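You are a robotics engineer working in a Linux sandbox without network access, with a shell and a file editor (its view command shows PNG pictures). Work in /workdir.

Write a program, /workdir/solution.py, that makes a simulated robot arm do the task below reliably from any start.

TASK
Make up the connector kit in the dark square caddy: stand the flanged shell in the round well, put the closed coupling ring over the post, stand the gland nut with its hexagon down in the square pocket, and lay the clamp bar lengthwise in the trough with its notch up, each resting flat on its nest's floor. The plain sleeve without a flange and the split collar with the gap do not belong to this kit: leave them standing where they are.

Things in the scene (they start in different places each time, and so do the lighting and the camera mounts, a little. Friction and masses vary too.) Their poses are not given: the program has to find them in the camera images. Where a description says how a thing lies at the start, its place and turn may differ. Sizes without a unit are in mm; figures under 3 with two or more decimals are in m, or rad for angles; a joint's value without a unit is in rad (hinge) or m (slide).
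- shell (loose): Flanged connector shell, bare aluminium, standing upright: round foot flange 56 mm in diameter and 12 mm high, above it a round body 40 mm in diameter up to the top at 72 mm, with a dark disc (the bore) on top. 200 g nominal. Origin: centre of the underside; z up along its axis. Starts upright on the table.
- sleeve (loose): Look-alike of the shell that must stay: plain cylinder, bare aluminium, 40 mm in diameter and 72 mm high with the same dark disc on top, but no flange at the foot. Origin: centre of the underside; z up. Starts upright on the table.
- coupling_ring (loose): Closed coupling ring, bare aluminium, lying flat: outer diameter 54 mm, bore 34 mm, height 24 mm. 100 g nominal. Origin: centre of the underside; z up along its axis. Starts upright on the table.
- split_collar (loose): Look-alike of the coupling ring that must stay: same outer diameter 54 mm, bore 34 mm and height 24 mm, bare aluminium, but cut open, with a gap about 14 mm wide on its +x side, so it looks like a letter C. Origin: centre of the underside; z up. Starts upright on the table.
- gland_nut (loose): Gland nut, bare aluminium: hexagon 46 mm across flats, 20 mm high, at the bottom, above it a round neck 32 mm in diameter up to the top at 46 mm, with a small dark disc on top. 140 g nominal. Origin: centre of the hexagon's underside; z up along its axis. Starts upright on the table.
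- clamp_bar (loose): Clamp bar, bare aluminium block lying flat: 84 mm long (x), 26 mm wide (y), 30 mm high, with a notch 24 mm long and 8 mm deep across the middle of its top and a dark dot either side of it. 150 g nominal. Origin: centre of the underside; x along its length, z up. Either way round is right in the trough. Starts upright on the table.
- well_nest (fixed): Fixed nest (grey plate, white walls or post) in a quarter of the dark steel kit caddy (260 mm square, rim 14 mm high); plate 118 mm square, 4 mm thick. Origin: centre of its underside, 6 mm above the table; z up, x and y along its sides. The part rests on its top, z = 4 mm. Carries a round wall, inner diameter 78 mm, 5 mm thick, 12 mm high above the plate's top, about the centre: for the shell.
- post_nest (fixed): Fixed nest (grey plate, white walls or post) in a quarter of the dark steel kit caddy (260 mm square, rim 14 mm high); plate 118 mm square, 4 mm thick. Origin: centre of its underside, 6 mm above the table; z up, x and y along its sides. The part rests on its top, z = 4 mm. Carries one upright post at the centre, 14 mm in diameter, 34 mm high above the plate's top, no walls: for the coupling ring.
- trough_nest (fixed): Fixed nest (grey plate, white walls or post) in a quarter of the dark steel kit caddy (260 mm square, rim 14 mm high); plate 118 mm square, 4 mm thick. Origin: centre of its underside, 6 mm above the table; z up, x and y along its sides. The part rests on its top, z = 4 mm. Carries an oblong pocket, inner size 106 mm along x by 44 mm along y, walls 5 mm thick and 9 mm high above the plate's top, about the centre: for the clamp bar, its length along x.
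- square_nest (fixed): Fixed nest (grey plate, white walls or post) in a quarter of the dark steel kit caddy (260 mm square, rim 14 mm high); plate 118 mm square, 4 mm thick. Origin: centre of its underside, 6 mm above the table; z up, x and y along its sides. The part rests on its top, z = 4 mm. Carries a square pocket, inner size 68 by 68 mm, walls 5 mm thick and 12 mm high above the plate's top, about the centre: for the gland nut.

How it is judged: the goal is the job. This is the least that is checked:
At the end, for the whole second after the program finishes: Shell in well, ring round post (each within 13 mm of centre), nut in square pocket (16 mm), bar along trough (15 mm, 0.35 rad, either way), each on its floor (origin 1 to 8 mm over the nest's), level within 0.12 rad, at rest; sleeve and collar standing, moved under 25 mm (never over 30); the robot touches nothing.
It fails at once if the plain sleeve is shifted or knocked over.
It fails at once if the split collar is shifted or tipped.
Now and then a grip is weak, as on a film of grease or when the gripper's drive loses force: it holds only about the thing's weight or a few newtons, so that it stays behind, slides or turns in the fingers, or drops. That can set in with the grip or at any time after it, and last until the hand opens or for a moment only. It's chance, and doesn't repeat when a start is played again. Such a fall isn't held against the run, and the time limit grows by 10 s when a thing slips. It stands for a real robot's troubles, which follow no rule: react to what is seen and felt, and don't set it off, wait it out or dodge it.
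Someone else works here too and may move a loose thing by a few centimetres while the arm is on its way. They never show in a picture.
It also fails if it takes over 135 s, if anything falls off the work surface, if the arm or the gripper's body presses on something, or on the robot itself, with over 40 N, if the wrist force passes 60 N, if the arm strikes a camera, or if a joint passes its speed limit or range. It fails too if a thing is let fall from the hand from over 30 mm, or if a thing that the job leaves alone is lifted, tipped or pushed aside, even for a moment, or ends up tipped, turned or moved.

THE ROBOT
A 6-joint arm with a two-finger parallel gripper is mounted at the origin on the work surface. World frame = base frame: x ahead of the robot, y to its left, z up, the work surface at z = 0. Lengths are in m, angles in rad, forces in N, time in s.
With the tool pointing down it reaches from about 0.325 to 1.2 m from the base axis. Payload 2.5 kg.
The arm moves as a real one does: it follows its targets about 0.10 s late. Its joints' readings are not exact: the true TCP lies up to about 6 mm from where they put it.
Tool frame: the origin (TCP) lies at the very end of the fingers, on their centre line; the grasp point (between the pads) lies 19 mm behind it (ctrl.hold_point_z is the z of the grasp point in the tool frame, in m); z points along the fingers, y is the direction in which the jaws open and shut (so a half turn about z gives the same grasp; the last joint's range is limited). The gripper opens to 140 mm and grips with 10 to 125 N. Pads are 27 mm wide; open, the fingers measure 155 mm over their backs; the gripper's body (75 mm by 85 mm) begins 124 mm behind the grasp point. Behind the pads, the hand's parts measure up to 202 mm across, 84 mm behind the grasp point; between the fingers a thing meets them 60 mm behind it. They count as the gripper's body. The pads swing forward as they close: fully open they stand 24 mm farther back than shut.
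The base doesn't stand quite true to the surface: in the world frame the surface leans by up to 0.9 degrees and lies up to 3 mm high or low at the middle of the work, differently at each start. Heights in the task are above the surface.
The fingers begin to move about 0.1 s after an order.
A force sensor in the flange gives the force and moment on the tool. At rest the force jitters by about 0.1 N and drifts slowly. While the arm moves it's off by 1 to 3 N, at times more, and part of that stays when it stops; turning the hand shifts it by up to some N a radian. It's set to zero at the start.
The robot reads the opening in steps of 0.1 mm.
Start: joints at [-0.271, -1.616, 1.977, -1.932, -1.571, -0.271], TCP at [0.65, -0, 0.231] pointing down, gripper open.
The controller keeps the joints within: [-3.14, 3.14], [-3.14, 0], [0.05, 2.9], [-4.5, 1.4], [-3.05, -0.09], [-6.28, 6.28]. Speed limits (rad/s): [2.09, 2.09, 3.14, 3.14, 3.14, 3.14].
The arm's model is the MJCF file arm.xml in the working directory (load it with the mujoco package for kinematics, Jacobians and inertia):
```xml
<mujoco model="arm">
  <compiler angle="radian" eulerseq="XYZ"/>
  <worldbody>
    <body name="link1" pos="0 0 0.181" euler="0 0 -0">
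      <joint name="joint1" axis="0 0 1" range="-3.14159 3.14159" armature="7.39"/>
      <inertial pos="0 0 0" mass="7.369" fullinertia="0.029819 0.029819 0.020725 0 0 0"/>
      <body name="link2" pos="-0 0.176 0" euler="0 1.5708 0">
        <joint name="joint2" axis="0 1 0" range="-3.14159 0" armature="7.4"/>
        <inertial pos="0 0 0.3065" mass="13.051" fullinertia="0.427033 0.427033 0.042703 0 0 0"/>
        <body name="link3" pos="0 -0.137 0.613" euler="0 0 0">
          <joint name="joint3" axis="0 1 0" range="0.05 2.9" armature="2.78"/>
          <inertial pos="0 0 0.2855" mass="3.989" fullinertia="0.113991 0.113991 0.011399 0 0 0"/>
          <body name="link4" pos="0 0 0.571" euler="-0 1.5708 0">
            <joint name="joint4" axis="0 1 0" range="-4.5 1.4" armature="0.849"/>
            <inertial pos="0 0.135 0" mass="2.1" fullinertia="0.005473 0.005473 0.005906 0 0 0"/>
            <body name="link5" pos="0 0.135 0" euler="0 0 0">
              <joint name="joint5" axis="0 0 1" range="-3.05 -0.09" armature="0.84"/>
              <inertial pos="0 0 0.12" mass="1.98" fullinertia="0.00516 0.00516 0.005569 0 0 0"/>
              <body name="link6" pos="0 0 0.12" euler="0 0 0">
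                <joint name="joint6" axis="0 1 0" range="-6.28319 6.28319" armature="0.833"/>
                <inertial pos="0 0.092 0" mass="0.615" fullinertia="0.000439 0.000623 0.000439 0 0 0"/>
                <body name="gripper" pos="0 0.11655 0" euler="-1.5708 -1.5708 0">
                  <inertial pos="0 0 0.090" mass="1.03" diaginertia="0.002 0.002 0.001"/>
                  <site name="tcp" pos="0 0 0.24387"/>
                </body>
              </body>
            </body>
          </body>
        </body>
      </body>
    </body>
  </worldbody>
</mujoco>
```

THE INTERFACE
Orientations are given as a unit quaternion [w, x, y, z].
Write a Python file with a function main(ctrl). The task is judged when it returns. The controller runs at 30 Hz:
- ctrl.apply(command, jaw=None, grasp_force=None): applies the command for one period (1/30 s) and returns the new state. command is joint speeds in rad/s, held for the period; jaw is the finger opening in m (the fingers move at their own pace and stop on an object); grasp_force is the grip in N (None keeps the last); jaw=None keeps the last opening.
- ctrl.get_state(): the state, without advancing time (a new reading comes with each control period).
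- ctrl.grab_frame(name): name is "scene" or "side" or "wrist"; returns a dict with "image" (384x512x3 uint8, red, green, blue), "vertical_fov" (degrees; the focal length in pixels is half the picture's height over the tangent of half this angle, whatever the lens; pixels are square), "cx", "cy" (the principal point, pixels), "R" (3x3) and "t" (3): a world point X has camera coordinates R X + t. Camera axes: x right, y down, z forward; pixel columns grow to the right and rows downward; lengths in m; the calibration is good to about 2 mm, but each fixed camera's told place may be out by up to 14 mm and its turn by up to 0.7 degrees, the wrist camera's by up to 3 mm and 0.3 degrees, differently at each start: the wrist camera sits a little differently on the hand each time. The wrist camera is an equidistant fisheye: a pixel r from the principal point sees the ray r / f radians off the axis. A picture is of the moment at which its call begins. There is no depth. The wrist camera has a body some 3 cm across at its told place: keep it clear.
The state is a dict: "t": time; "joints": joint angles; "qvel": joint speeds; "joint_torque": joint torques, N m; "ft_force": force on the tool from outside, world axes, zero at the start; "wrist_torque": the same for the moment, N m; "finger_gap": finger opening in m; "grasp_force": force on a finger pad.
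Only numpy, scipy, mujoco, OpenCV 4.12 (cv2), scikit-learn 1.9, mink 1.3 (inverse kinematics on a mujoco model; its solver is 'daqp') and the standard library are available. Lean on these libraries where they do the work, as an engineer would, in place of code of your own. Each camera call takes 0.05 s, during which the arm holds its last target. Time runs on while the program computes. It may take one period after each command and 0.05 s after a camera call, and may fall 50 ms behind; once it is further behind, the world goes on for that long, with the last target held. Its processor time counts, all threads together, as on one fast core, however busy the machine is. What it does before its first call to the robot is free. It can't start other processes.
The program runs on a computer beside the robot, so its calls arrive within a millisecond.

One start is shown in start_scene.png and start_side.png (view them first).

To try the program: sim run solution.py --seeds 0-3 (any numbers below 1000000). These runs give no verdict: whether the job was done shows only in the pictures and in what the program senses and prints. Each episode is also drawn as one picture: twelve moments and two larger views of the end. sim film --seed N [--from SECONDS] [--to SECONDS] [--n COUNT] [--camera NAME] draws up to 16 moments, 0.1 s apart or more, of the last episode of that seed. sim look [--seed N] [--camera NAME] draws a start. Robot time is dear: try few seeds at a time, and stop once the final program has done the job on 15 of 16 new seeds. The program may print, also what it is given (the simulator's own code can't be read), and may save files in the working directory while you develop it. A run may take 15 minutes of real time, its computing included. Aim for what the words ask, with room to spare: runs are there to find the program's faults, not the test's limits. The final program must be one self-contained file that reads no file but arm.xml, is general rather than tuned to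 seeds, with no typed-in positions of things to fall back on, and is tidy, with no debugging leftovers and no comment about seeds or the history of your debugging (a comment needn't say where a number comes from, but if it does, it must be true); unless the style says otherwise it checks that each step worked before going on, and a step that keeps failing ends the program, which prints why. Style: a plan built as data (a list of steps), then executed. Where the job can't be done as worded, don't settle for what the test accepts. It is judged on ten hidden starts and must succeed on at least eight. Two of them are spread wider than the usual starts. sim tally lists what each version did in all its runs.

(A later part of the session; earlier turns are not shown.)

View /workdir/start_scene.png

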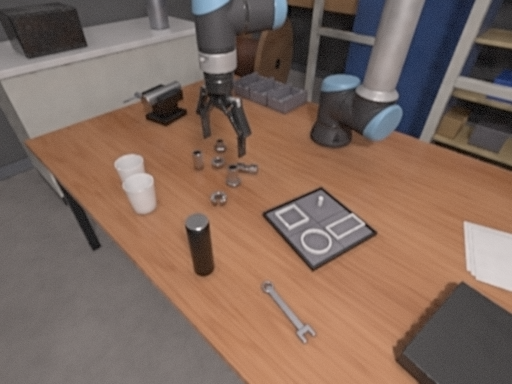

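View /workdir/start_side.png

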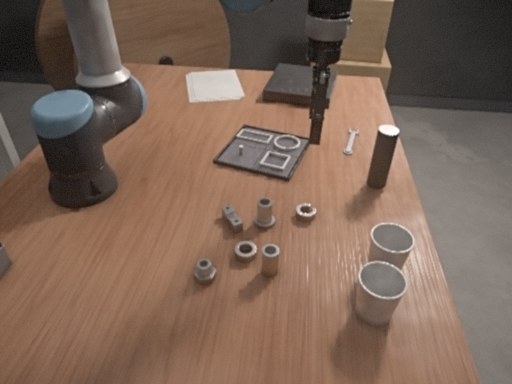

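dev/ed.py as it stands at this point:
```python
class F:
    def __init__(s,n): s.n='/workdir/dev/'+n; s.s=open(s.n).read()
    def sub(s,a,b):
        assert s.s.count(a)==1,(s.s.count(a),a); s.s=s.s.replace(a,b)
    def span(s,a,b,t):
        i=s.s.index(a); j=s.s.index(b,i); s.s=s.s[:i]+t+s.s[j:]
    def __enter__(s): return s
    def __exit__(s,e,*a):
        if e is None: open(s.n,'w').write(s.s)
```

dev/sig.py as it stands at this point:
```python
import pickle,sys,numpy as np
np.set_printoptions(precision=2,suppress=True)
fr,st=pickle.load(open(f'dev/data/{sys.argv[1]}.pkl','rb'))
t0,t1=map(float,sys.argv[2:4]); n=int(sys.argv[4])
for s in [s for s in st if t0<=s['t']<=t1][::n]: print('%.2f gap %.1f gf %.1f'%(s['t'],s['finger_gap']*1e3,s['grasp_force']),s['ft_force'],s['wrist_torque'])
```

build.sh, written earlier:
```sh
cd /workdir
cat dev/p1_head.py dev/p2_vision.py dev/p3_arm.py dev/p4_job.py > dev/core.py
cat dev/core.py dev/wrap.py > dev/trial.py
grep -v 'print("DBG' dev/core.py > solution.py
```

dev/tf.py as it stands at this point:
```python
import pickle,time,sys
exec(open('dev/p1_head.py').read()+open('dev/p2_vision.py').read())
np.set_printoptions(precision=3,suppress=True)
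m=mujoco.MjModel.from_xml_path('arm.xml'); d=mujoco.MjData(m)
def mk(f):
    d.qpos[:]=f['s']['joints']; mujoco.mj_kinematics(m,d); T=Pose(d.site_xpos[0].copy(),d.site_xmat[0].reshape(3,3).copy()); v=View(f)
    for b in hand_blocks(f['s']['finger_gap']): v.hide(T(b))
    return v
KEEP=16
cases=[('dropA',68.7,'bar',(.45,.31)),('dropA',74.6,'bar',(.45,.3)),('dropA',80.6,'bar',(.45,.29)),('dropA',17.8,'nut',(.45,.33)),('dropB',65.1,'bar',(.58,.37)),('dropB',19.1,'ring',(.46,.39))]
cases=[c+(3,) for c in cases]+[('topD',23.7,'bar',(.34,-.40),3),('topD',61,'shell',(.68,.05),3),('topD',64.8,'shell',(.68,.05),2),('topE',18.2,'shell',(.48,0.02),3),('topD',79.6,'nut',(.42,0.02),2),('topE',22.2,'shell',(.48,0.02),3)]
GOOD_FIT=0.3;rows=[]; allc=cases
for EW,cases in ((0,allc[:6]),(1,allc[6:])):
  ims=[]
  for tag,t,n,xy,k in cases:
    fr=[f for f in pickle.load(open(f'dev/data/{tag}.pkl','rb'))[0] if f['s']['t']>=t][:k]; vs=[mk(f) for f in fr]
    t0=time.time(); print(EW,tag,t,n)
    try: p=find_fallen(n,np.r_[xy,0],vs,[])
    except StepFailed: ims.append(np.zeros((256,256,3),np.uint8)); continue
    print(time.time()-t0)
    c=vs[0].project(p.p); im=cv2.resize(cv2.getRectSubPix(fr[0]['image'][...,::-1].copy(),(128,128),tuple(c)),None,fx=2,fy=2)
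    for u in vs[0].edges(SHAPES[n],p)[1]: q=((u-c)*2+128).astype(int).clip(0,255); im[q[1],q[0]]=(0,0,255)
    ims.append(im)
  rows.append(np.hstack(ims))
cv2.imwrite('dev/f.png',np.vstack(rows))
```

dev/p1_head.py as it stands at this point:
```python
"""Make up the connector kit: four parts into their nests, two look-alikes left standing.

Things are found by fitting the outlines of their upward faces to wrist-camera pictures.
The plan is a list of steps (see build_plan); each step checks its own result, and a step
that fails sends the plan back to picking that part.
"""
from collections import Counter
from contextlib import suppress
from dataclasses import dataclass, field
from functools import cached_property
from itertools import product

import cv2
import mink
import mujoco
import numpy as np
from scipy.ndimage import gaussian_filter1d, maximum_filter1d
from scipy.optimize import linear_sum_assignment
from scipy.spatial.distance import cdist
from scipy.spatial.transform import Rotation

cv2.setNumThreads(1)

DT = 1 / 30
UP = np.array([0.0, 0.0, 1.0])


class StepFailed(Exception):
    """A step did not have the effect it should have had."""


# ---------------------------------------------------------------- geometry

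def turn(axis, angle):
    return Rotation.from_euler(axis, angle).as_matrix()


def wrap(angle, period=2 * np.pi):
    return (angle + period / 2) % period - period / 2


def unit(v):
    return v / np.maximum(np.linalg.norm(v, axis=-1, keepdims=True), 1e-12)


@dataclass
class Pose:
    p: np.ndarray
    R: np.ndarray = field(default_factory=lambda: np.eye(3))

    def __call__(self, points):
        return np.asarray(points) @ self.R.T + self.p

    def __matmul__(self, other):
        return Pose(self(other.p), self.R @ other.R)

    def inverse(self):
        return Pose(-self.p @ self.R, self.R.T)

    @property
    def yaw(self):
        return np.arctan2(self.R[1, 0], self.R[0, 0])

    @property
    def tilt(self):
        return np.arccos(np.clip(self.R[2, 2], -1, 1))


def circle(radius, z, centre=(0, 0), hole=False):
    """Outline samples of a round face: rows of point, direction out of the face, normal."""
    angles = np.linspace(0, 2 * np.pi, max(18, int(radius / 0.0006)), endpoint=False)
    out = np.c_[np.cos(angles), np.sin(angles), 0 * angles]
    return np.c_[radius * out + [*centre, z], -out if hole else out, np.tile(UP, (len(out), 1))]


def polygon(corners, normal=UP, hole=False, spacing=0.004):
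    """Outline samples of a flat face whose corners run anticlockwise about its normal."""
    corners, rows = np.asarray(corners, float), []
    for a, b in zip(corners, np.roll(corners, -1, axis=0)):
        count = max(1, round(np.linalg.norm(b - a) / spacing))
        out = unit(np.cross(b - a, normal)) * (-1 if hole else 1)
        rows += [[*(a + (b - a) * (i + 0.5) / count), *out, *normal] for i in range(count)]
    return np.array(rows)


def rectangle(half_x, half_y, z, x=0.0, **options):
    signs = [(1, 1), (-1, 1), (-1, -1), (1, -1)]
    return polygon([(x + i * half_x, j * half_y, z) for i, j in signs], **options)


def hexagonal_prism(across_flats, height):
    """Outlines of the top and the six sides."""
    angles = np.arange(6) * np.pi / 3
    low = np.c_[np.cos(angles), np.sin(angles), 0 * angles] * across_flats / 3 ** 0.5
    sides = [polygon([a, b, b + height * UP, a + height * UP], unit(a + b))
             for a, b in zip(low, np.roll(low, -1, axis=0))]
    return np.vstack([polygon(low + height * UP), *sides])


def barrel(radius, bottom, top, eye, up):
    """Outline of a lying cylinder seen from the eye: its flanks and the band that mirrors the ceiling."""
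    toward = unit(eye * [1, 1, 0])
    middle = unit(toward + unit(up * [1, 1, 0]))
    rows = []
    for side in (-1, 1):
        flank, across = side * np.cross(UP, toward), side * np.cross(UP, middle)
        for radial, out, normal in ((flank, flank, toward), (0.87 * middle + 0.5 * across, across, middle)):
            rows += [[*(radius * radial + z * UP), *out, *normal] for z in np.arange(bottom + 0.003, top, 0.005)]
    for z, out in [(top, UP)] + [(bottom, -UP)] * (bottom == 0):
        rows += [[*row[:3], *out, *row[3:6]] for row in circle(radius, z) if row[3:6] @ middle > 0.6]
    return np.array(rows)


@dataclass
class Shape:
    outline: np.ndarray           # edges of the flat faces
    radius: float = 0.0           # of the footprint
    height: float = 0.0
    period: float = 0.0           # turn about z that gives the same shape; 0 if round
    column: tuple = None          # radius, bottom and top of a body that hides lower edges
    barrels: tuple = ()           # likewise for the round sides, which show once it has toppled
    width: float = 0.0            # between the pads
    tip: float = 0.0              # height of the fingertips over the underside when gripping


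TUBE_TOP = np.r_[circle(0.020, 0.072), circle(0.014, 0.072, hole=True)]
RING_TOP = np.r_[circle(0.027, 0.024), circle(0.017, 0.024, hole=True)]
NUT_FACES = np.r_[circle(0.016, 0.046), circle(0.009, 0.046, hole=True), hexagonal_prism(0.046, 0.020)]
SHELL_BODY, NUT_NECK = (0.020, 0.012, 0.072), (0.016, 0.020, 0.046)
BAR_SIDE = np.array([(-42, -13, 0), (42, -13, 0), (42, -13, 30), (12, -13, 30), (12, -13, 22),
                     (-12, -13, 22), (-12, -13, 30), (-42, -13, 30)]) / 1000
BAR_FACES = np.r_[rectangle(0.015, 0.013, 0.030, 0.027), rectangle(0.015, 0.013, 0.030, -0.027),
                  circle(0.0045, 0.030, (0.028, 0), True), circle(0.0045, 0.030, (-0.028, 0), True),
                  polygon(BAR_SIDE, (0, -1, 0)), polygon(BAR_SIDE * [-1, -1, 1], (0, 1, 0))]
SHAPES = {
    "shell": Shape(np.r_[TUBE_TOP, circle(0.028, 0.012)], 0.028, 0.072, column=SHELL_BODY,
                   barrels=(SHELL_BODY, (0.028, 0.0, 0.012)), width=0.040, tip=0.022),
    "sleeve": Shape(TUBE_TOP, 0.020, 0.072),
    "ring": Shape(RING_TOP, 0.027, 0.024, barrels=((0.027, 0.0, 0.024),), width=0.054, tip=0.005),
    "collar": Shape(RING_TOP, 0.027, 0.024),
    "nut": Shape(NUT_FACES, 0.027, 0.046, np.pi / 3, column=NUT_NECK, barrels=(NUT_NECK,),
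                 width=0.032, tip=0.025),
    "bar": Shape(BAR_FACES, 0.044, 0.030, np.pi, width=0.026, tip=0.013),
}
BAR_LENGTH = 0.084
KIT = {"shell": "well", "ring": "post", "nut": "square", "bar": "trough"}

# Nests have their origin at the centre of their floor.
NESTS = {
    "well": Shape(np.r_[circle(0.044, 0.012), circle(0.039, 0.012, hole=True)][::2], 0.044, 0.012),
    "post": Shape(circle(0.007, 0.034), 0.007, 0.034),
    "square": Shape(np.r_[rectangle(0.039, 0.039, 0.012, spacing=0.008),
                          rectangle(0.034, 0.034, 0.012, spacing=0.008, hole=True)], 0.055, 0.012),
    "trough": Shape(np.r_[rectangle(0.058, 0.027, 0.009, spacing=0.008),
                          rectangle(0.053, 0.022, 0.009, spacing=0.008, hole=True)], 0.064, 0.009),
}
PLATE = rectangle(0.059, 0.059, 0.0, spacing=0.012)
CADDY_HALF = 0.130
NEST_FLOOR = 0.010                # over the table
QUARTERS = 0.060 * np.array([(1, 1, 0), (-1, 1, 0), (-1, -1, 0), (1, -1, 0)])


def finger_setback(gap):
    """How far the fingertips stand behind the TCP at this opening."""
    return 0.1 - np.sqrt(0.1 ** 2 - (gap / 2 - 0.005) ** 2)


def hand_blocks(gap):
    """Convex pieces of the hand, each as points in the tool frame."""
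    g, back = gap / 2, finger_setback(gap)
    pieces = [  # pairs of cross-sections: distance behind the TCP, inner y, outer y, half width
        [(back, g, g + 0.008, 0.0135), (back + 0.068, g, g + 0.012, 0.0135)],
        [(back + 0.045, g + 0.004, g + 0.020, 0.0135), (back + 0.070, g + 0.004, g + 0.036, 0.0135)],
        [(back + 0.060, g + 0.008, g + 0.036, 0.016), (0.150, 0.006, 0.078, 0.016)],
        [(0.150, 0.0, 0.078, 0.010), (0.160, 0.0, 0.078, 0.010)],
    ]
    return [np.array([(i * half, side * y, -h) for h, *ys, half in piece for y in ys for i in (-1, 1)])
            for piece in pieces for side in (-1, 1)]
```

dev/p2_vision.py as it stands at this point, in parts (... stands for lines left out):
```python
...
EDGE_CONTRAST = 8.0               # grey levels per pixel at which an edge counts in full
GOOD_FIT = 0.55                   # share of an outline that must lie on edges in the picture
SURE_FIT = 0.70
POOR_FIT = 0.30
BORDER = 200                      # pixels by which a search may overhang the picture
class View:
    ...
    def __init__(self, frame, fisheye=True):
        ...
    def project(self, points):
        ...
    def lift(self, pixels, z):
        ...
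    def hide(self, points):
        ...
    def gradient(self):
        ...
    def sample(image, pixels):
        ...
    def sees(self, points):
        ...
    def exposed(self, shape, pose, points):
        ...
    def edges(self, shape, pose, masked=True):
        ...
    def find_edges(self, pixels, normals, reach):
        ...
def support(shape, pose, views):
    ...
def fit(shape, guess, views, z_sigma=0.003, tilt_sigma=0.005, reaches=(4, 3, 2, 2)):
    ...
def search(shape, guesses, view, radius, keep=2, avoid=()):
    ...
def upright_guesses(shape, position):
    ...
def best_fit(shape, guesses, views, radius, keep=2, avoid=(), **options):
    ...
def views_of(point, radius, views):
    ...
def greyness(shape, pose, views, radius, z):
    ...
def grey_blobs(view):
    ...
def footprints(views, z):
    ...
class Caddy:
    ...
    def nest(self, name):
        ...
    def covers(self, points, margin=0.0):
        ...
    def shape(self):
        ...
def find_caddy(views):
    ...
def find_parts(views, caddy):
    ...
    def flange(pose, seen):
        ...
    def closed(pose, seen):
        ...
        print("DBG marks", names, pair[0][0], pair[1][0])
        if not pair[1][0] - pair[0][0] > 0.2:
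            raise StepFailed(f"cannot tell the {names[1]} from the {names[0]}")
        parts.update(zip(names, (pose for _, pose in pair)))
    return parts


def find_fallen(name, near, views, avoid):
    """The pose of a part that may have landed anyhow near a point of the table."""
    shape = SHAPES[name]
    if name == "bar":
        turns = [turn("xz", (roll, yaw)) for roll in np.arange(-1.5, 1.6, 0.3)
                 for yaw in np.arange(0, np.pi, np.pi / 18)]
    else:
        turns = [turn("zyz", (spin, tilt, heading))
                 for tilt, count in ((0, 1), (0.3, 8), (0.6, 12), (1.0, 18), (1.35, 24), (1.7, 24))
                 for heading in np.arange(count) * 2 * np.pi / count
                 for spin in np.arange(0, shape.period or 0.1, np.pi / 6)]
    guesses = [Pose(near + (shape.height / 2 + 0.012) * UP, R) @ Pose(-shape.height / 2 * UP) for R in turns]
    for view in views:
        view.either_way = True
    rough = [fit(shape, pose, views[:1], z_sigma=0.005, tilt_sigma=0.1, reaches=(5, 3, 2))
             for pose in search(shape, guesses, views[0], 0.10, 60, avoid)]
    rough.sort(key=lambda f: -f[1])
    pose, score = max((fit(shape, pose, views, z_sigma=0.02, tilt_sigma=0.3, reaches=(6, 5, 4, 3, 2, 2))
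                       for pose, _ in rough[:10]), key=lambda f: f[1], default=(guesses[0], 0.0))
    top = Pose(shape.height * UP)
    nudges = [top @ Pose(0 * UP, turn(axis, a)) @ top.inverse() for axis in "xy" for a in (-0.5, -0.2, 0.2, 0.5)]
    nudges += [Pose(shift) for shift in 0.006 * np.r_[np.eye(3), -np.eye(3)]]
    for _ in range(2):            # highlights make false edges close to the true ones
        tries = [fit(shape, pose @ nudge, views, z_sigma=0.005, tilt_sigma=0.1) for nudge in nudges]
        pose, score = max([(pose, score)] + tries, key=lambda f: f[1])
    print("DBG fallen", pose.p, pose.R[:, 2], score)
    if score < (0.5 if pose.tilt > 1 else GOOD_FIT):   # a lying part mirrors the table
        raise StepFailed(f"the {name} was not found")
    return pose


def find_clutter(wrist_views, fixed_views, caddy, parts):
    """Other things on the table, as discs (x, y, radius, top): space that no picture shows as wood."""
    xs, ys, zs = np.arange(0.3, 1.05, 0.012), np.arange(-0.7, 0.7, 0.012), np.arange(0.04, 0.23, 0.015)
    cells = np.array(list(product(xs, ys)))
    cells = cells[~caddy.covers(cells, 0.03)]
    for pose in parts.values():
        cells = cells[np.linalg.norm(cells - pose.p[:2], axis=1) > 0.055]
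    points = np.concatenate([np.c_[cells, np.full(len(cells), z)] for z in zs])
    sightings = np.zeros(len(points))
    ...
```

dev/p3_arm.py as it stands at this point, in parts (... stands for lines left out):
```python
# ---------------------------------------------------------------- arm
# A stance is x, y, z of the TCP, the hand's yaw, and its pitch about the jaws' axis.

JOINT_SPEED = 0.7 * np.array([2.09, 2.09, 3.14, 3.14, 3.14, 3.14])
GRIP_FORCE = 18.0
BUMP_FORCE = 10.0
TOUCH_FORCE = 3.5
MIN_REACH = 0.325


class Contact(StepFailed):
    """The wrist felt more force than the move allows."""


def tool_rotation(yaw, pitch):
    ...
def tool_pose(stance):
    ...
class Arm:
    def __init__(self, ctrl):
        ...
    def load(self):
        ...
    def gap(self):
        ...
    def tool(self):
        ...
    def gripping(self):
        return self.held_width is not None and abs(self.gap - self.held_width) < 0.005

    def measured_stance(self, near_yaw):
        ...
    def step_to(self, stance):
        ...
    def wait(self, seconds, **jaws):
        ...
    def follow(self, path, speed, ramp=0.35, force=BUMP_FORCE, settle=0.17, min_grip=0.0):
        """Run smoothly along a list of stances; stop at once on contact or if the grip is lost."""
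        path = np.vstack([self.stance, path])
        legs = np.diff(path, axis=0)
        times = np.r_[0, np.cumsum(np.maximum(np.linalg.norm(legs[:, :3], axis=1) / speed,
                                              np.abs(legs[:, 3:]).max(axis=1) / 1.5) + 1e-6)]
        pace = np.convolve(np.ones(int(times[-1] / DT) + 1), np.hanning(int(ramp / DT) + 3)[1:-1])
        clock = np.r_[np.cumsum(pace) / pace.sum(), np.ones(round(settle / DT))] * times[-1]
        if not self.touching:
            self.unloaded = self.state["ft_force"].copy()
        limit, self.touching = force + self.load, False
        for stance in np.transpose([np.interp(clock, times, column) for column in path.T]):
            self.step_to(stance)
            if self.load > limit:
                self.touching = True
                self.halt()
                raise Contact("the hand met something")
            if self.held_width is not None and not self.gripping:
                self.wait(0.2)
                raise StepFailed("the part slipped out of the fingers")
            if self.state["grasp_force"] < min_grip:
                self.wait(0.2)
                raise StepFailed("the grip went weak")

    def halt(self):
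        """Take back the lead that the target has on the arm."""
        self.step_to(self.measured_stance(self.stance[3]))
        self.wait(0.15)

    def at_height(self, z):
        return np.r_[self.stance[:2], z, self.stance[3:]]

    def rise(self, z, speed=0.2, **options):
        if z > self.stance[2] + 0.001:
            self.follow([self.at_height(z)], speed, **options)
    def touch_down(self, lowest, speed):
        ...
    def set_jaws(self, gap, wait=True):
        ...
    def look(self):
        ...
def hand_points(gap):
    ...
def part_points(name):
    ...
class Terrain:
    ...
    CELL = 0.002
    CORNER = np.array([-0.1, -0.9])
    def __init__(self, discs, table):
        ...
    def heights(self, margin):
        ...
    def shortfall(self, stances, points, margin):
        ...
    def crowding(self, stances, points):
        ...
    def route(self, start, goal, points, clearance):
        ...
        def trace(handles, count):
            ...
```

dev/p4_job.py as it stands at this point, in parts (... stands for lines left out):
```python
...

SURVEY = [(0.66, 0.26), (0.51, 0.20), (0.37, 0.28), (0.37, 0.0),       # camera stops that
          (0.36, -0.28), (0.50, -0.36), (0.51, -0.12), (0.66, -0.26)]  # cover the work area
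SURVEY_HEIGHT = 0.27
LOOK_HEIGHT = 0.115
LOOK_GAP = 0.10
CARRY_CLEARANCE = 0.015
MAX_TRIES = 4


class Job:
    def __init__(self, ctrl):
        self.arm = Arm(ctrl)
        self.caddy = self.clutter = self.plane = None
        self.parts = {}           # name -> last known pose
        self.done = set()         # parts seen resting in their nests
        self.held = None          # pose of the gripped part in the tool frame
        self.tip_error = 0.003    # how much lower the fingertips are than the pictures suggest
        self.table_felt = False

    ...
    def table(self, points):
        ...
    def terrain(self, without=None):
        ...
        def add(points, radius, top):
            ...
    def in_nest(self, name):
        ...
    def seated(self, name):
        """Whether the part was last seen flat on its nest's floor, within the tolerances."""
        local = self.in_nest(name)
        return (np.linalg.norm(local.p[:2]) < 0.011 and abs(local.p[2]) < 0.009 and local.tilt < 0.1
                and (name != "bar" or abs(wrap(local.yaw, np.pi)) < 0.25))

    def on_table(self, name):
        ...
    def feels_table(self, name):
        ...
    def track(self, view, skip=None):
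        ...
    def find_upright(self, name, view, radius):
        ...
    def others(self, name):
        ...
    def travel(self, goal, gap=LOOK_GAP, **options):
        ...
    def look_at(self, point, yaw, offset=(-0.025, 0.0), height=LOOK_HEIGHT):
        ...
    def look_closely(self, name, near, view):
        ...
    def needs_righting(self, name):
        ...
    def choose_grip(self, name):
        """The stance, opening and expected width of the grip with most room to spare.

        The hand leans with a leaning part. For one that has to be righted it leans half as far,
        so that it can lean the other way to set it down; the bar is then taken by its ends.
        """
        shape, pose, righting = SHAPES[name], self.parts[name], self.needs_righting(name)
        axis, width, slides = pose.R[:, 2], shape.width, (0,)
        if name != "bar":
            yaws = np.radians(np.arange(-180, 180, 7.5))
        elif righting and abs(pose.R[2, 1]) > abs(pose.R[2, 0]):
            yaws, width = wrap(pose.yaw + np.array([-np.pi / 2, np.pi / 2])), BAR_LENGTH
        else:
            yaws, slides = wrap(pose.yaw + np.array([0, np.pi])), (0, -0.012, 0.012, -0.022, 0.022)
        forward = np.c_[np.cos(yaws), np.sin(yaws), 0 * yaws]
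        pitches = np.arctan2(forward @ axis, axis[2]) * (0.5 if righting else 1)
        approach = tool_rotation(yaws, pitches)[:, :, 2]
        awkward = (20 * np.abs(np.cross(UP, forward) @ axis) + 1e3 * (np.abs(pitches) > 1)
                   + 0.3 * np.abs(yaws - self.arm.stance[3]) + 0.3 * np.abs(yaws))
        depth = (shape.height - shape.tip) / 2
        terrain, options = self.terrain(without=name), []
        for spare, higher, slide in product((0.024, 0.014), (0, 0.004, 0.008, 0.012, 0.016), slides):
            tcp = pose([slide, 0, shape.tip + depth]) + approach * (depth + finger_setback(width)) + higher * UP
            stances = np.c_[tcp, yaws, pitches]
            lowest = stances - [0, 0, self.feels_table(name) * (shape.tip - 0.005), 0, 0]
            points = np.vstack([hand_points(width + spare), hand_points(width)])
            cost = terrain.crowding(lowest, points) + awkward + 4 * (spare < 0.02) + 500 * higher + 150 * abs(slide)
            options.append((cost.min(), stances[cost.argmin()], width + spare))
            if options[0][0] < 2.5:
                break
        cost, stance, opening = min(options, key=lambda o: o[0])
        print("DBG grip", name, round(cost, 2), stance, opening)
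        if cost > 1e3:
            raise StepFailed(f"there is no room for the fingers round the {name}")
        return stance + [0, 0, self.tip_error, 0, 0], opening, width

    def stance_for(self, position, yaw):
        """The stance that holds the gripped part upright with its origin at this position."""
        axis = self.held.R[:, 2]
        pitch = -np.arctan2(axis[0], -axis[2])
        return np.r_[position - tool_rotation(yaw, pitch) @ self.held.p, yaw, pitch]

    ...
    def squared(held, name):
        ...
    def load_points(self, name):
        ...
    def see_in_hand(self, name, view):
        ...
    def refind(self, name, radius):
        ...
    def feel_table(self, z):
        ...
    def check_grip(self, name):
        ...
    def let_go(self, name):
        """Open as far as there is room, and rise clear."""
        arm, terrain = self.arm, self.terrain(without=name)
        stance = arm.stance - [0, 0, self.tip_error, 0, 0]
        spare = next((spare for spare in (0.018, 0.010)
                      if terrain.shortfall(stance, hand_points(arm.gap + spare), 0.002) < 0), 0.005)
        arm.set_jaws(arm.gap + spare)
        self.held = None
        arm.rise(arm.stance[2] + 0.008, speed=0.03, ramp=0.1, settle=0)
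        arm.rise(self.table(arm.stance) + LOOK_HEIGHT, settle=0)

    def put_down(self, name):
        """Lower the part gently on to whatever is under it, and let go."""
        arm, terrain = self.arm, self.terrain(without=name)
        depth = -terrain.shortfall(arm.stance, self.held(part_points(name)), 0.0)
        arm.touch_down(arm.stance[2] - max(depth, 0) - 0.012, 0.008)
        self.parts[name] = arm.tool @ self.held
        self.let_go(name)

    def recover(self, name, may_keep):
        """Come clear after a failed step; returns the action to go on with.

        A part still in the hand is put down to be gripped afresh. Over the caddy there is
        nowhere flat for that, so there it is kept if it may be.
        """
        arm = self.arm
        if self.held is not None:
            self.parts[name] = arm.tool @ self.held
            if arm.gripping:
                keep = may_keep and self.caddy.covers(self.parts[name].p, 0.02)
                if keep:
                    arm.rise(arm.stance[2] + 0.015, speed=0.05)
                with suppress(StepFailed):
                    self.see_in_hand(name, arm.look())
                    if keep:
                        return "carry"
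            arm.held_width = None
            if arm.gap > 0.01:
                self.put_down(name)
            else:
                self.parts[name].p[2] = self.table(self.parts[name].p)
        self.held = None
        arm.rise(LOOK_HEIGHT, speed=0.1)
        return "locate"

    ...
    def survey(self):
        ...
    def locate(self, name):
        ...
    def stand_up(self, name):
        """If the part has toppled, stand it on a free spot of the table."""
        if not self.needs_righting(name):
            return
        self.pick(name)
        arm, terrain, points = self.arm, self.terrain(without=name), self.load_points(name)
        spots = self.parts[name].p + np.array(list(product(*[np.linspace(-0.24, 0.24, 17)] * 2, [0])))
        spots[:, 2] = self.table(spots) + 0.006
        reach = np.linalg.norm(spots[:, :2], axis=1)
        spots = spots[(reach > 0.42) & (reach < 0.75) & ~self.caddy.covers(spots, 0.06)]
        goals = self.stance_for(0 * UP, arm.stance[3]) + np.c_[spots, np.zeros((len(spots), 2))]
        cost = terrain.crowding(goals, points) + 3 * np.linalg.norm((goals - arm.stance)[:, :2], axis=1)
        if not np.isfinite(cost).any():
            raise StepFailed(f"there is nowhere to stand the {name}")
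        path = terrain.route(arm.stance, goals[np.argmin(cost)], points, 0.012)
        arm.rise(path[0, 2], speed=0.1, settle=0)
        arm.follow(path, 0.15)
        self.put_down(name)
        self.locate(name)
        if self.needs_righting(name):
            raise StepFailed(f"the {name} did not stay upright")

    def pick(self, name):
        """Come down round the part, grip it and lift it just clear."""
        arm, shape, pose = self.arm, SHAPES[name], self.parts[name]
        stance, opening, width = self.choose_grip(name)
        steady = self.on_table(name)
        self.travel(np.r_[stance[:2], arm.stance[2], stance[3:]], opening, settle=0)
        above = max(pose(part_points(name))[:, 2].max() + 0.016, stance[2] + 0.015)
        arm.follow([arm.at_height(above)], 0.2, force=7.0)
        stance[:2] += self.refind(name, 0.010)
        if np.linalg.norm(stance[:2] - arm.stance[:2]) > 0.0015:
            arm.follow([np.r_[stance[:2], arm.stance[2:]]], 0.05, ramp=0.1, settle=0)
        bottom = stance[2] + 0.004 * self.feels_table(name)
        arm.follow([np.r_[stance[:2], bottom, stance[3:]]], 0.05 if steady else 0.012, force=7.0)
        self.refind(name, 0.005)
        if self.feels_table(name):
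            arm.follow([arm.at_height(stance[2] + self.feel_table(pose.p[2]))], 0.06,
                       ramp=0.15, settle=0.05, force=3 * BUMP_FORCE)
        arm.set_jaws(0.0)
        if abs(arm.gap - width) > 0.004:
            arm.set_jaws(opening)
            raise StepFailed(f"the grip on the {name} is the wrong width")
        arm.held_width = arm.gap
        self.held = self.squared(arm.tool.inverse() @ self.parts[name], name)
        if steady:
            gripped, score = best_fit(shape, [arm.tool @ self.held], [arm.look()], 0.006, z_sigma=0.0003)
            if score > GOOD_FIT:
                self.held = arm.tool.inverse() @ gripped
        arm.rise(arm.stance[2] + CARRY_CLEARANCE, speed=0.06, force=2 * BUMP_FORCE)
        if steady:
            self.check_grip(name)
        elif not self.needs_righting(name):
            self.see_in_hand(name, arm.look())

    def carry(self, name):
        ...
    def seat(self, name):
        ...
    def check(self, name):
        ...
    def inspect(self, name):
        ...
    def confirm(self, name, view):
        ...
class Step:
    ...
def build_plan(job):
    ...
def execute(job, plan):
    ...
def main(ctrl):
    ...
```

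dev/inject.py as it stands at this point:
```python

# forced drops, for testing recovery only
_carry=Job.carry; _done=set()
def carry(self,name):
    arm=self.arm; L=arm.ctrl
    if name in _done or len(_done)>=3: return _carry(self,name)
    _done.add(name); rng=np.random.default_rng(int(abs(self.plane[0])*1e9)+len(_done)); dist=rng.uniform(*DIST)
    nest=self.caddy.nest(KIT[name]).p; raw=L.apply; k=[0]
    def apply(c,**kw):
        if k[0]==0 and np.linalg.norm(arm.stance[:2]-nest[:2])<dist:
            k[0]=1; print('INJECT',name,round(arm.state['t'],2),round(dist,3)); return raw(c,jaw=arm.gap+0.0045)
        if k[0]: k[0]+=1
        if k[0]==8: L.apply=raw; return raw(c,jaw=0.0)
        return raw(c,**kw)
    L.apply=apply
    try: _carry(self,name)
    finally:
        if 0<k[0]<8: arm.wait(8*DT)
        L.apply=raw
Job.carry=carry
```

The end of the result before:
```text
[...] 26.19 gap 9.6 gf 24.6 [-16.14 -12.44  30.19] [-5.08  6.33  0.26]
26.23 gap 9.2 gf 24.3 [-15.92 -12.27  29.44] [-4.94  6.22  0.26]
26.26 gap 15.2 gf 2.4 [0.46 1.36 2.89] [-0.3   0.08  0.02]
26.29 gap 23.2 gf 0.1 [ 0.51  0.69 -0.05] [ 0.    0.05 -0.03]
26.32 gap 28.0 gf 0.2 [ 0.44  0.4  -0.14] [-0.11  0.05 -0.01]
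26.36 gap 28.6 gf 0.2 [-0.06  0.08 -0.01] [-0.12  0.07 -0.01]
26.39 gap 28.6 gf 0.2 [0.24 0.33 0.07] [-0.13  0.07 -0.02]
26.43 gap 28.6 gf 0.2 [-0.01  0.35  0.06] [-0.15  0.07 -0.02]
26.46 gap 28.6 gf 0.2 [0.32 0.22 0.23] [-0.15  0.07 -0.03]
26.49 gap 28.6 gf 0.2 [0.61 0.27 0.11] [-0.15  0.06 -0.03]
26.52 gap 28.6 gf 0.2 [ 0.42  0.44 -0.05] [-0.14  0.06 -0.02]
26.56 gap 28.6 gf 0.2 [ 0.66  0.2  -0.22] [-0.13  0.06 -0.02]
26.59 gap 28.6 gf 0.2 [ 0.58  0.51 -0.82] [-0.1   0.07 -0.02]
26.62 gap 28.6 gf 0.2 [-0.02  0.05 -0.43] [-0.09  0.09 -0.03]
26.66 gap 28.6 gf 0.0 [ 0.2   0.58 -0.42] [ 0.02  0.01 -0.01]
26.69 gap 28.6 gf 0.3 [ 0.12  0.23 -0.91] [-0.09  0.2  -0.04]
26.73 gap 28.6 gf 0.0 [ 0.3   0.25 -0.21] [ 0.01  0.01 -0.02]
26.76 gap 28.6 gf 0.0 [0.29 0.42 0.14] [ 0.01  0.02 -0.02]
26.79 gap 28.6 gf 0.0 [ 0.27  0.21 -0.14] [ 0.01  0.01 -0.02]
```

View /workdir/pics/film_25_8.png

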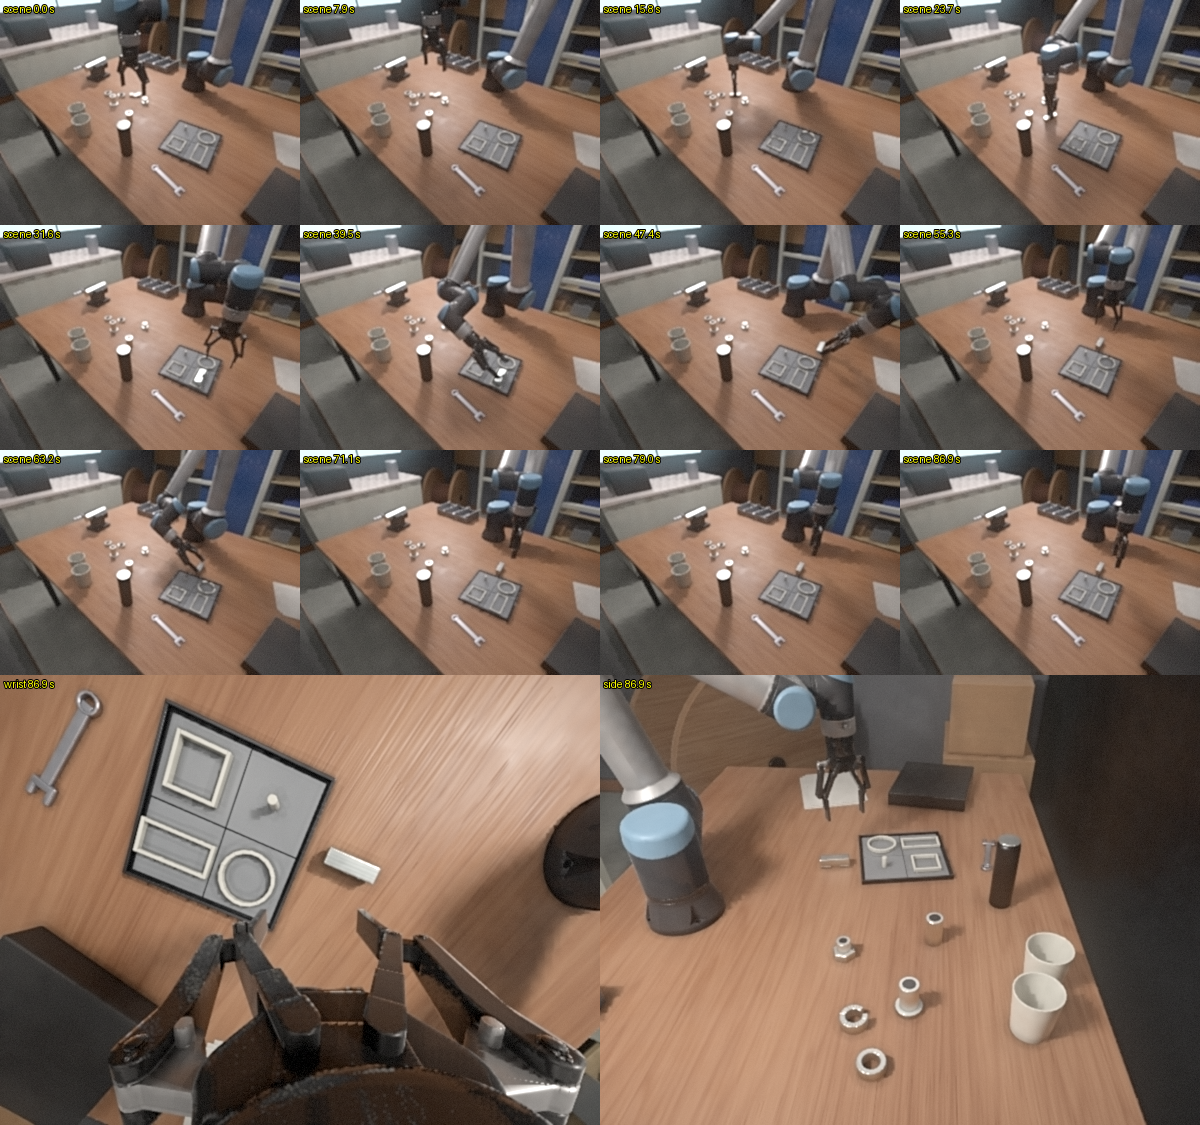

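```bash
cd /workdir/dev; python - <<'EOF'
from ed import F
with F('p1_head.py') as f:
    f.sub("polygon(BAR_SIDE * [-1, -1, 1], (0, 1, 0))]","polygon(BAR_SIDE * [-1, -1, 1], (0, 1, 0)),\n                  polygon([(0.042, 0.013, 0), (0.042, -0.013, 0), (-0.042, -0.013, 0), (-0.042, 0.013, 0)], -UP)]")
    f.sub('"bar": "trough"}\n','"bar": "trough"}\nOFF_CENTRE = {"shell": 0.011, "ring": 0.011, "nut": 0.014, "bar": 0.013}   # the most that is accepted\n')
with F('p2_vision.py') as f:
    f.span("def find_fallen","    print(\"DBG fallen",'''def find_fallen(name, near, views, avoid):
    """The pose of a part that may have landed anyhow near a point of the table."""
    shape = SHAPES[name]
    if name == "bar":
        turns = [turn("xz", (roll, yaw)) for roll in [*np.linspace(-1.5, 1.5, 11), np.pi]
                 for yaw in np.arange(0, np.pi, np.pi / 18)]
    else:
        turns = [turn("zyz", (spin, tilt, heading))
                 for tilt, count in ((0, 1), (0.3, 8), (0.6, 12), (1.0, 18), (1.35, 24), (1.7, 24))
                 for heading in np.arange(count) * 2 * np.pi / count
                 for spin in np.arange(0, shape.period or 0.1, np.pi / 6)]
    middle, top = Pose(shape.height / 2 * UP), Pose(shape.height * UP)
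    guesses = [Pose(near + middle.p + 0.012 * UP, R) @ middle.inverse() for R in turns]
    for view in views:
        view.either_way = True

    def merit(found):
        """A part's plain underside fits easily, and is the side least likely to end up on top."""
        pose, score = found
        return score - 0.12 * (pose.tilt > (1.75 if name == "bar" else 2.0))

    rough = [fit(shape, pose, views[:1], z_sigma=0.005, tilt_sigma=0.1, reaches=(5, 3, 2))
             for pose in search(shape, guesses, views[0], 0.10, 60, avoid)]
    best = max((fit(shape, pose, views, z_sigma=0.02, tilt_sigma=0.3, reaches=(6, 5, 4, 3, 2, 2))
                for pose, _ in sorted(rough, key=merit)[-10:]), key=merit, default=(guesses[0], 0.0))
    # Highlights make false edges close to the true ones, so try the neighbouring poses too.
    nudges = [Pose(shift) for shift in 0.006 * np.r_[np.eye(3), -np.eye(3)]]
    nudges += [pivot @ Pose(0 * UP, turn(axis, angle)) @ pivot.inverse() for axis in "xy"
               for pivot, angles in ((top, (-0.5, -0.2, 0.2, 0.5)), (middle, (-np.pi / 2, np.pi / 2, np.pi)))
               for angle in angles]
    for _ in range(2):
        tries = [fit(shape, best[0] @ nudge, views, z_sigma=0.005, tilt_sigma=0.1) for nudge in nudges]
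        best = max([best] + tries, key=merit)
    pose, score = best
''')
with F('p3_arm.py') as f:
    f.sub("self.held_width) < 0.005","self.held_width) < 0.003")
    f.sub("TOUCH_FORCE = 3.5\n","TOUCH_FORCE = 3.5\nFORCE_PER_RADIAN = 5.0            # allowance for the sensor's shift as the hand turns\n")
    f.span("            if self.load > limit:","    def at_height",'''            trouble = None
            if self.load > limit + FORCE_PER_RADIAN * np.abs(stance - path[0])[3:].sum():
                self.touching, trouble = True, Contact("the hand met something")
            elif self.held_width is not None and not self.gripping:
                trouble = StepFailed("the part slipped out of the fingers")
            elif self.state["grasp_force"] < min_grip:
                trouble = StepFailed("the grip went weak")
            if trouble:
                self.step_to(self.measured_stance(self.stance[3]))   # take back the target's lead
                self.wait(0.15)
                raise trouble

''')
with F('p4_job.py') as f:
    f.sub("np.linalg.norm(local.p[:2]) < 0.011 and abs(local.p[2]) < 0.009 and local.tilt < 0.1\n                and (name","np.linalg.norm(local.p[:2]) < OFF_CENTRE[name] and abs(local.p[2]) < 0.009\n                and local.tilt < 0.1 and (name")
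    f.sub("abs(pose.R[2, 1]) > abs(pose.R[2, 0])","abs(pose.R[2, 0]) < 0.38")
    f.sub("pitches = np.arctan2(forward @ axis, axis[2]) * (0.5 if righting else 1)","pitches = np.arctan2(forward @ axis, axis[2]) * (0.5 if righting else 1)\n        pitches = np.clip(pitches, -MAX_PITCH, MAX_PITCH)")
    f.span("        awkward = (20","        depth =","        awkward = (20 * np.abs(np.cross(UP, forward) @ axis)\n                   + 0.3 * np.abs(yaws - self.arm.stance[3]) + 0.3 * np.abs(yaws))\n")
    f.sub("if cost > 1e3:","if np.isinf(cost):")
    f.sub("pitch = -np.arctan2(axis[0], -axis[2])","pitch = np.clip(-np.arctan2(axis[0], -axis[2]), -MAX_PITCH, MAX_PITCH)")
    f.sub("MAX_TRIES = 4","MAX_PITCH = 0.85\nMAX_TRIES = 5")
    f.sub("        cost = terrain.crowding(goals, points) + 3","        goals[:, 2] += (self.table(goals) + 0.006\n                        - (tool_pose(goals[0])(points)[:, 2].min() - goals[0, 2]) - goals[:, 2])\n        cost = terrain.crowding(goals, points) + 3")
    f.span("        spots = self.parts[name].p + np.array","        cost = terrain.crowding(goals, points) + 3",'''        spots = self.parts[name].p[:2] + np.array(list(product(np.linspace(-0.24, 0.24, 17), repeat=2)))
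        reach = np.linalg.norm(spots, axis=1)
        spots = spots[(reach > 0.45) & (reach < 0.75) & ~self.caddy.covers(spots, 0.06)]
        goal = self.stance_for(0 * UP, arm.stance[3])
        goal[2] += 0.006 - tool_pose(goal)(points)[:, 2].min()
        goals = goal + np.c_[spots, self.table(spots), 0 * spots]
''')
    f.sub("bottom = stance[2] + 0.004 * self.feels_table(name)","bottom = stance[2] + (0.009 - shape.tip) * self.feels_table(name)")
    f.sub("        arm.set_jaws(0.0)\n","        arm.set_jaws(width - 0.008)   # no farther, or the fingers could wedge on a part that drops\n")
    f.sub('''        arm.touch_down(arm.stance[2] - max(depth, 0) - 0.012, 0.008)
''','''        if not (arm.touching and (arm.state["ft_force"] - arm.unloaded)[2] > TOUCH_FORCE):
            arm.touch_down(arm.stance[2] - max(depth, 0) - 0.012, 0.008)
''')
    f.span("            if arm.gap > 0.01:","        self.held = None\n        arm.rise(LOOK",'''            if arm.state["grasp_force"] > 1:
                self.put_down(name)
            else:
                self.parts[name].p[2] = self.table(self.parts[name].p)
                self.let_go(name)
''')
with F('inject.py') as f:
    f.sub("raw(c,jaw=0.0)","raw(c,jaw=SHAPES[name].width-0.008)")
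with F('tf.py') as f:
    f.sub("('topD',64.8,'shell',(.68,.05),2)","('dropH',34.5,'bar',(.586,.368),3)")
    f.sub("('topE',22.2,'shell',(.48,0.02),3)","('dropH',70.5,'bar',(.34,0.26),3)")
EOF
cd ..; OMP_NUM_THREADS=1 python dev/tf.py | grep -v '^[0-9]\.'
```

```text
0 dropA 68.7 bar
DBG fallen [0.447 0.275 0.025] [0.109 0.734 0.671] 0.7972239364440435
0 dropA 74.6 bar
DBG fallen [0.447 0.275 0.025] [0.108 0.73  0.675] 0.8068922528316969
0 dropA 80.6 bar
DBG fallen [0.447 0.275 0.025] [0.105 0.723 0.683] 0.7645249127782389
0 dropA 17.8 nut
DBG fallen [0.45  0.311 0.021] [0.018 0.234 0.972] 0.7702320308530533
0 dropB 65.1 bar
DBG fallen [0.575 0.349 0.023] [-0.112 -0.532  0.839] 0.7738704527830154
0 dropB 19.1 ring
DBG fallen [0.452 0.357 0.012] [-0.047 -0.045  0.998] 0.8877996162428612
1 topD 23.7 bar
DBG fallen [ 0.332 -0.387  0.017] [0.648 0.746 0.155] 0.9758024933260352
1 topD 61 shell
DBG fallen [0.678 0.023 0.031] [ 0.993 -0.013 -0.114] 0.6665183211830547
1 dropH 34.5 bar
DBG fallen [0.587 0.371 0.025] [-0.154  0.918  0.366] 0.7857347799407745
1 topE 18.2 shell
DBG fallen [0.483 0.023 0.03 ] [ 0.995  0.003 -0.103] 0.5978398407372832
1 topD 79.6 nut
DBG fallen [0.405 0.04  0.032] [-0.139  0.957 -0.254] 0.6718470589733674
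1 dropH 70.5 bar
DBG fallen [0.342 0.249 0.033] [-0.01   0.014 -1.   ] 0.9824438558392703
```

```bash
cd /workdir; sh dev/build.sh; sim run dev/drop.py --seeds 8,13 > dev/out.txt; grep -v -E "DBG (near|route|marks|rival|held|caddy|grip)" dev/out.txt | cut -c1-170; python dev/sig.py d1d06 19.5 23 6
```

```text
seed 8: ran (130.78 s, 7.05 s of it while the program computed)
  peaks (forces smoothed over 0.04 s; joint_speed as a share of its limit): {'wrist_N': 16.75, 'joint_speed': 0.63}; upsets: ['shell was moved 16 mm at 13.7 s']
  printed:
    DBG 11.0667 [ 0.004 -0.005 -0.   ] [-0.403  0.042  0.397  0.18   1.371 -1.294 -0.292] [0.539 0.305 0.01 ] {'nut': array([ 0.432, -0.132]), 'bar': array([ 0.413, -0.24
    DBG locate bar 12.6 [0.956 1.796 0.021] 0.81
    DBG tip 1.6716120769667735
    INJECT bar 24.49 0.046
    At 24.8 s, carry failed: the part slipped out of the fingers.
    DBG locate bar 27.0 [  2.866 -14.588   0.028] 0.49
    DBG fallen [0.582 0.342 0.021] [ 0.063 -0.579  0.813] 0.8166183538650584
    DBG locate bar 46.0 [-2.211 -2.15  -0.163] 0.89
    DBG touch 2.4347445347941767
    DBG check bar 57.0 [-0.214 -0.035  2.679] 0.031 0.9
    DBG locate shell 59.4 [ 9.15  12.633 -0.243] 0.88
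    INJECT shell 68.27 0.098
    At 68.6 s, carry failed: the part slipped out of the fingers.
    DBG locate shell 70.7 [ 7.06  -0.706  0.015] 0.62
    DBG fallen [0.44  0.269 0.015] [0.08  0.009 0.997] 0.8559671428830773
    DBG touch 0.7841294425158102
    DBG check shell 89.0 [-0.036 -0.092 -1.231] 0.003 0.85
    DBG locate nut 90.9 [-0.081 -0.013  0.414] 0.79
    INJECT nut 96.31 0.22
    At 96.6 s, carry failed: the part slipped out of the fingers.
    DBG locate nut 98.9 [ 2.65  -1.662  0.013] 0.83
    DBG touch -0.16483541987181993
    DBG check nut 110.6 [ 0.303 -0.287  0.735] 0.019 0.83
    DBG locate ring 112.9 [-0.007  0.487  1.218] 0.88
    DBG touch 0.32540659009628464
    DBG check ring 128.2 [ 0.206  0.232 -1.607] 0.011 0.92
    DBG check bar 129.2 [-0.616  0.226  1.381] 0.007 0.92
    DBG check shell 129.2 [-1.072  0.211 -1.171] 0.01 0.87
    DBG check nut 129.3 [-0.937  0.344  0.305] 0.035 0.92
    DBG check ring 129.3 [-0.721  0.379 -1.443] 0.008 0.94
    The kit is made up.
      shell: 1.1 mm from the centre of the well nest, tilted 0.01 rad
      ring: 0.8 mm from the centre of the post nest, tilted 0.01 rad
      nut: 1.0 mm from the centre of the square nest, tilted 0.03 rad
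      bar: 0.7 mm from the centre of the trough nest, tilted 0.01 rad
    log bb199
    weak [(18.15, 3.6), (18.28, 1.9), (96.64, 0.2)]
seed 13: ran (118.76 s, 7.46 s of it while the program computed)
  peaks (forces smoothed over 0.04 s; joint_speed as a share of its limit): {'wrist_N': 10.22, 'joint_speed': 0.63}; upsets: ['shell was moved 32 mm at 11.6 s']
  printed:
    DBG 10.9083 [-0.001  0.003  0.005] [-0.523 -0.31   1.144  0.22   0.446 -1.697  0.721] [0.518 0.234 0.015] {'nut': array([ 0.69 , -0.031]), 'bar': array([ 0.662, -0.14
    DBG locate bar 12.2 [-0.295 -0.137  0.366] 0.86
    DBG tip -0.483275761054528
    At 20.0 s, pick failed: the bar slipped in the fingers.
    DBG locate bar 23.6 [ 0.287 -0.895  2.142] 0.88
    At 27.7 s, pick failed: the bar slipped in the fingers.
    DBG locate bar 30.7 [-0.007 -1.814 -5.491] 0.85
    INJECT bar 37.83 0.136
    At 38.1 s, carry failed: the part slipped out of the fingers.
    DBG locate bar 40.3 [ 28.588 -31.511  -0.019] 0.53
    DBG fallen [0.489 0.172 0.028] [0.017 0.011 1.   ] 0.8233173879380251
    DBG touch 2.488366092736269
    DBG check bar 56.3 [-0.159  0.013  2.306] 0.018 0.87
    DBG locate ring 58.3 [ 0.809 -0.487  1.623] 0.9
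    INJECT ring 66.92 0.07
    At 67.2 s, carry failed: the part slipped out of the fingers.
    DBG locate ring 69.4 [ 2.924 21.778  0.082] 0.9
    DBG fallen [0.578 0.249 0.014] [-0.073 -0.037  0.997] 0.9210362890072934
    DBG touch -1.7339346343218618
    DBG check ring 87.1 [ 0.619 -0.071 -2.7  ] 0.014 0.88
    DBG locate nut 89.1 [-0.861  0.118  0.539] 0.84
    INJECT nut 96.19 0.021
    At 96.5 s, carry failed: the part slipped out of the fingers.
    DBG locate nut 98.6 [ 4.153 16.787  0.047] 0.81
    DBG fallen [0.458 0.189 0.015] [-0.01  -0.016  1.   ] 0.8110701397503861
    DBG locate shell 103.4 [-1.601  0.545 -0.066] 0.89
    DBG touch -2.173331657018079
    DBG check shell 116.2 [ 0.414 -0.048 -1.886] 0.008 0.87
    DBG check bar 117.2 [ 0.03  -0.421  2.255] 0.019 0.87
    DBG check ring 117.3 [ 1.282  0.368 -1.549] 0.026 0.95
    DBG check nut 117.3 [ 8.322 -7.196 -0.152] 0.029 0.82
    DBG check shell 117.4 [ 0.554 -0.191 -1.117] 0.016 0.88
    The kit is made up.
      shell: 0.6 mm from the centre of the well nest, tilted 0.02 rad
      ring: 1.3 mm from the centre of the post nest, tilted 0.03 rad
      nut: 11.0 mm from the centre of the square nest, tilted 0.03 rad
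      bar: 0.4 mm from the centre of the trough nest, tilted 0.02 rad
    log d1d06
    weak [(18.17, 3.6), (18.3, 1.0), (19.75, 8.6), (19.92, 13.6), (20.23, 13.7), (20.37, 14.9), (20.73, 14.0), (20.87, 14.0), (21.0, 14.0), (21.2, 14.0), (21.33, 11.2), (
seed 8 drawn, picture: /workdir/pics/film_27_8.png
seed 13 drawn, picture: /workdir/pics/film_27_13.png
2 run
19.52 gap 24.9 gf 18.9 [ 0.28 -0.44 -1.9 ] [-0.01 -0.01  0.  ]
19.72 gap 24.9 gf 14.2 [ 0.41 -0.49 -1.24] [-0.05 -0.    0.  ]
19.92 gap 22.9 gf 13.6 [ 0.12 -0.51 -0.74] [-0.02 -0.05  0.02]
20.30 gap 22.9 gf 14.0 [-0.2   0.18  1.41] [0.09 0.2  0.01]
20.50 gap 22.9 gf 18.2 [0.57 0.18 2.04] [0.16 0.19 0.  ]
20.70 gap 24.0 gf 14.0 [ 0.26 -0.48  1.5 ] [0.08 0.14 0.02]
20.90 gap 24.2 gf 14.0 [0.1  0.05 1.62] [0.06 0.16 0.02]
21.10 gap 24.4 gf 14.0 [ 0.19 -0.24  1.6 ] [0.05 0.18 0.  ]
21.30 gap 24.6 gf 11.2 [ 0.65 -0.15  0.58] [-0.05 -0.1   0.  ]
21.50 gap 38.8 gf 0.0 [ 0.55 -0.25  0.77] [-0.01  0.01  0.02]
21.70 gap 42.6 gf 0.0 [ 0.68 -0.15  0.38] [-0.01  0.01  0.01]
21.90 gap 42.6 gf 0.0 [ 0.6  -0.33  0.03] [-0.01  0.01  0.01]
22.10 gap 42.6 gf 0.0 [ 1.07 -0.32  0.22] [-0.   -0.01  0.02]
22.30 gap 42.6 gf 0.0 [ 1.06 -0.76 -1.61] [ 0.01 -0.01  0.01]
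22.50 gap 42.6 gf 0.0 [ 0.49  1.03 -0.53] [-0.02 -0.    0.01]
22.70 gap 42.6 gf 0.0 [1.73 0.28 0.58] [-0.01 -0.02  0.01]
22.90 gap 42.6 gf 0.0 [0.84 0.22 0.15] [ 0.01 -0.01 -0.  ]
```

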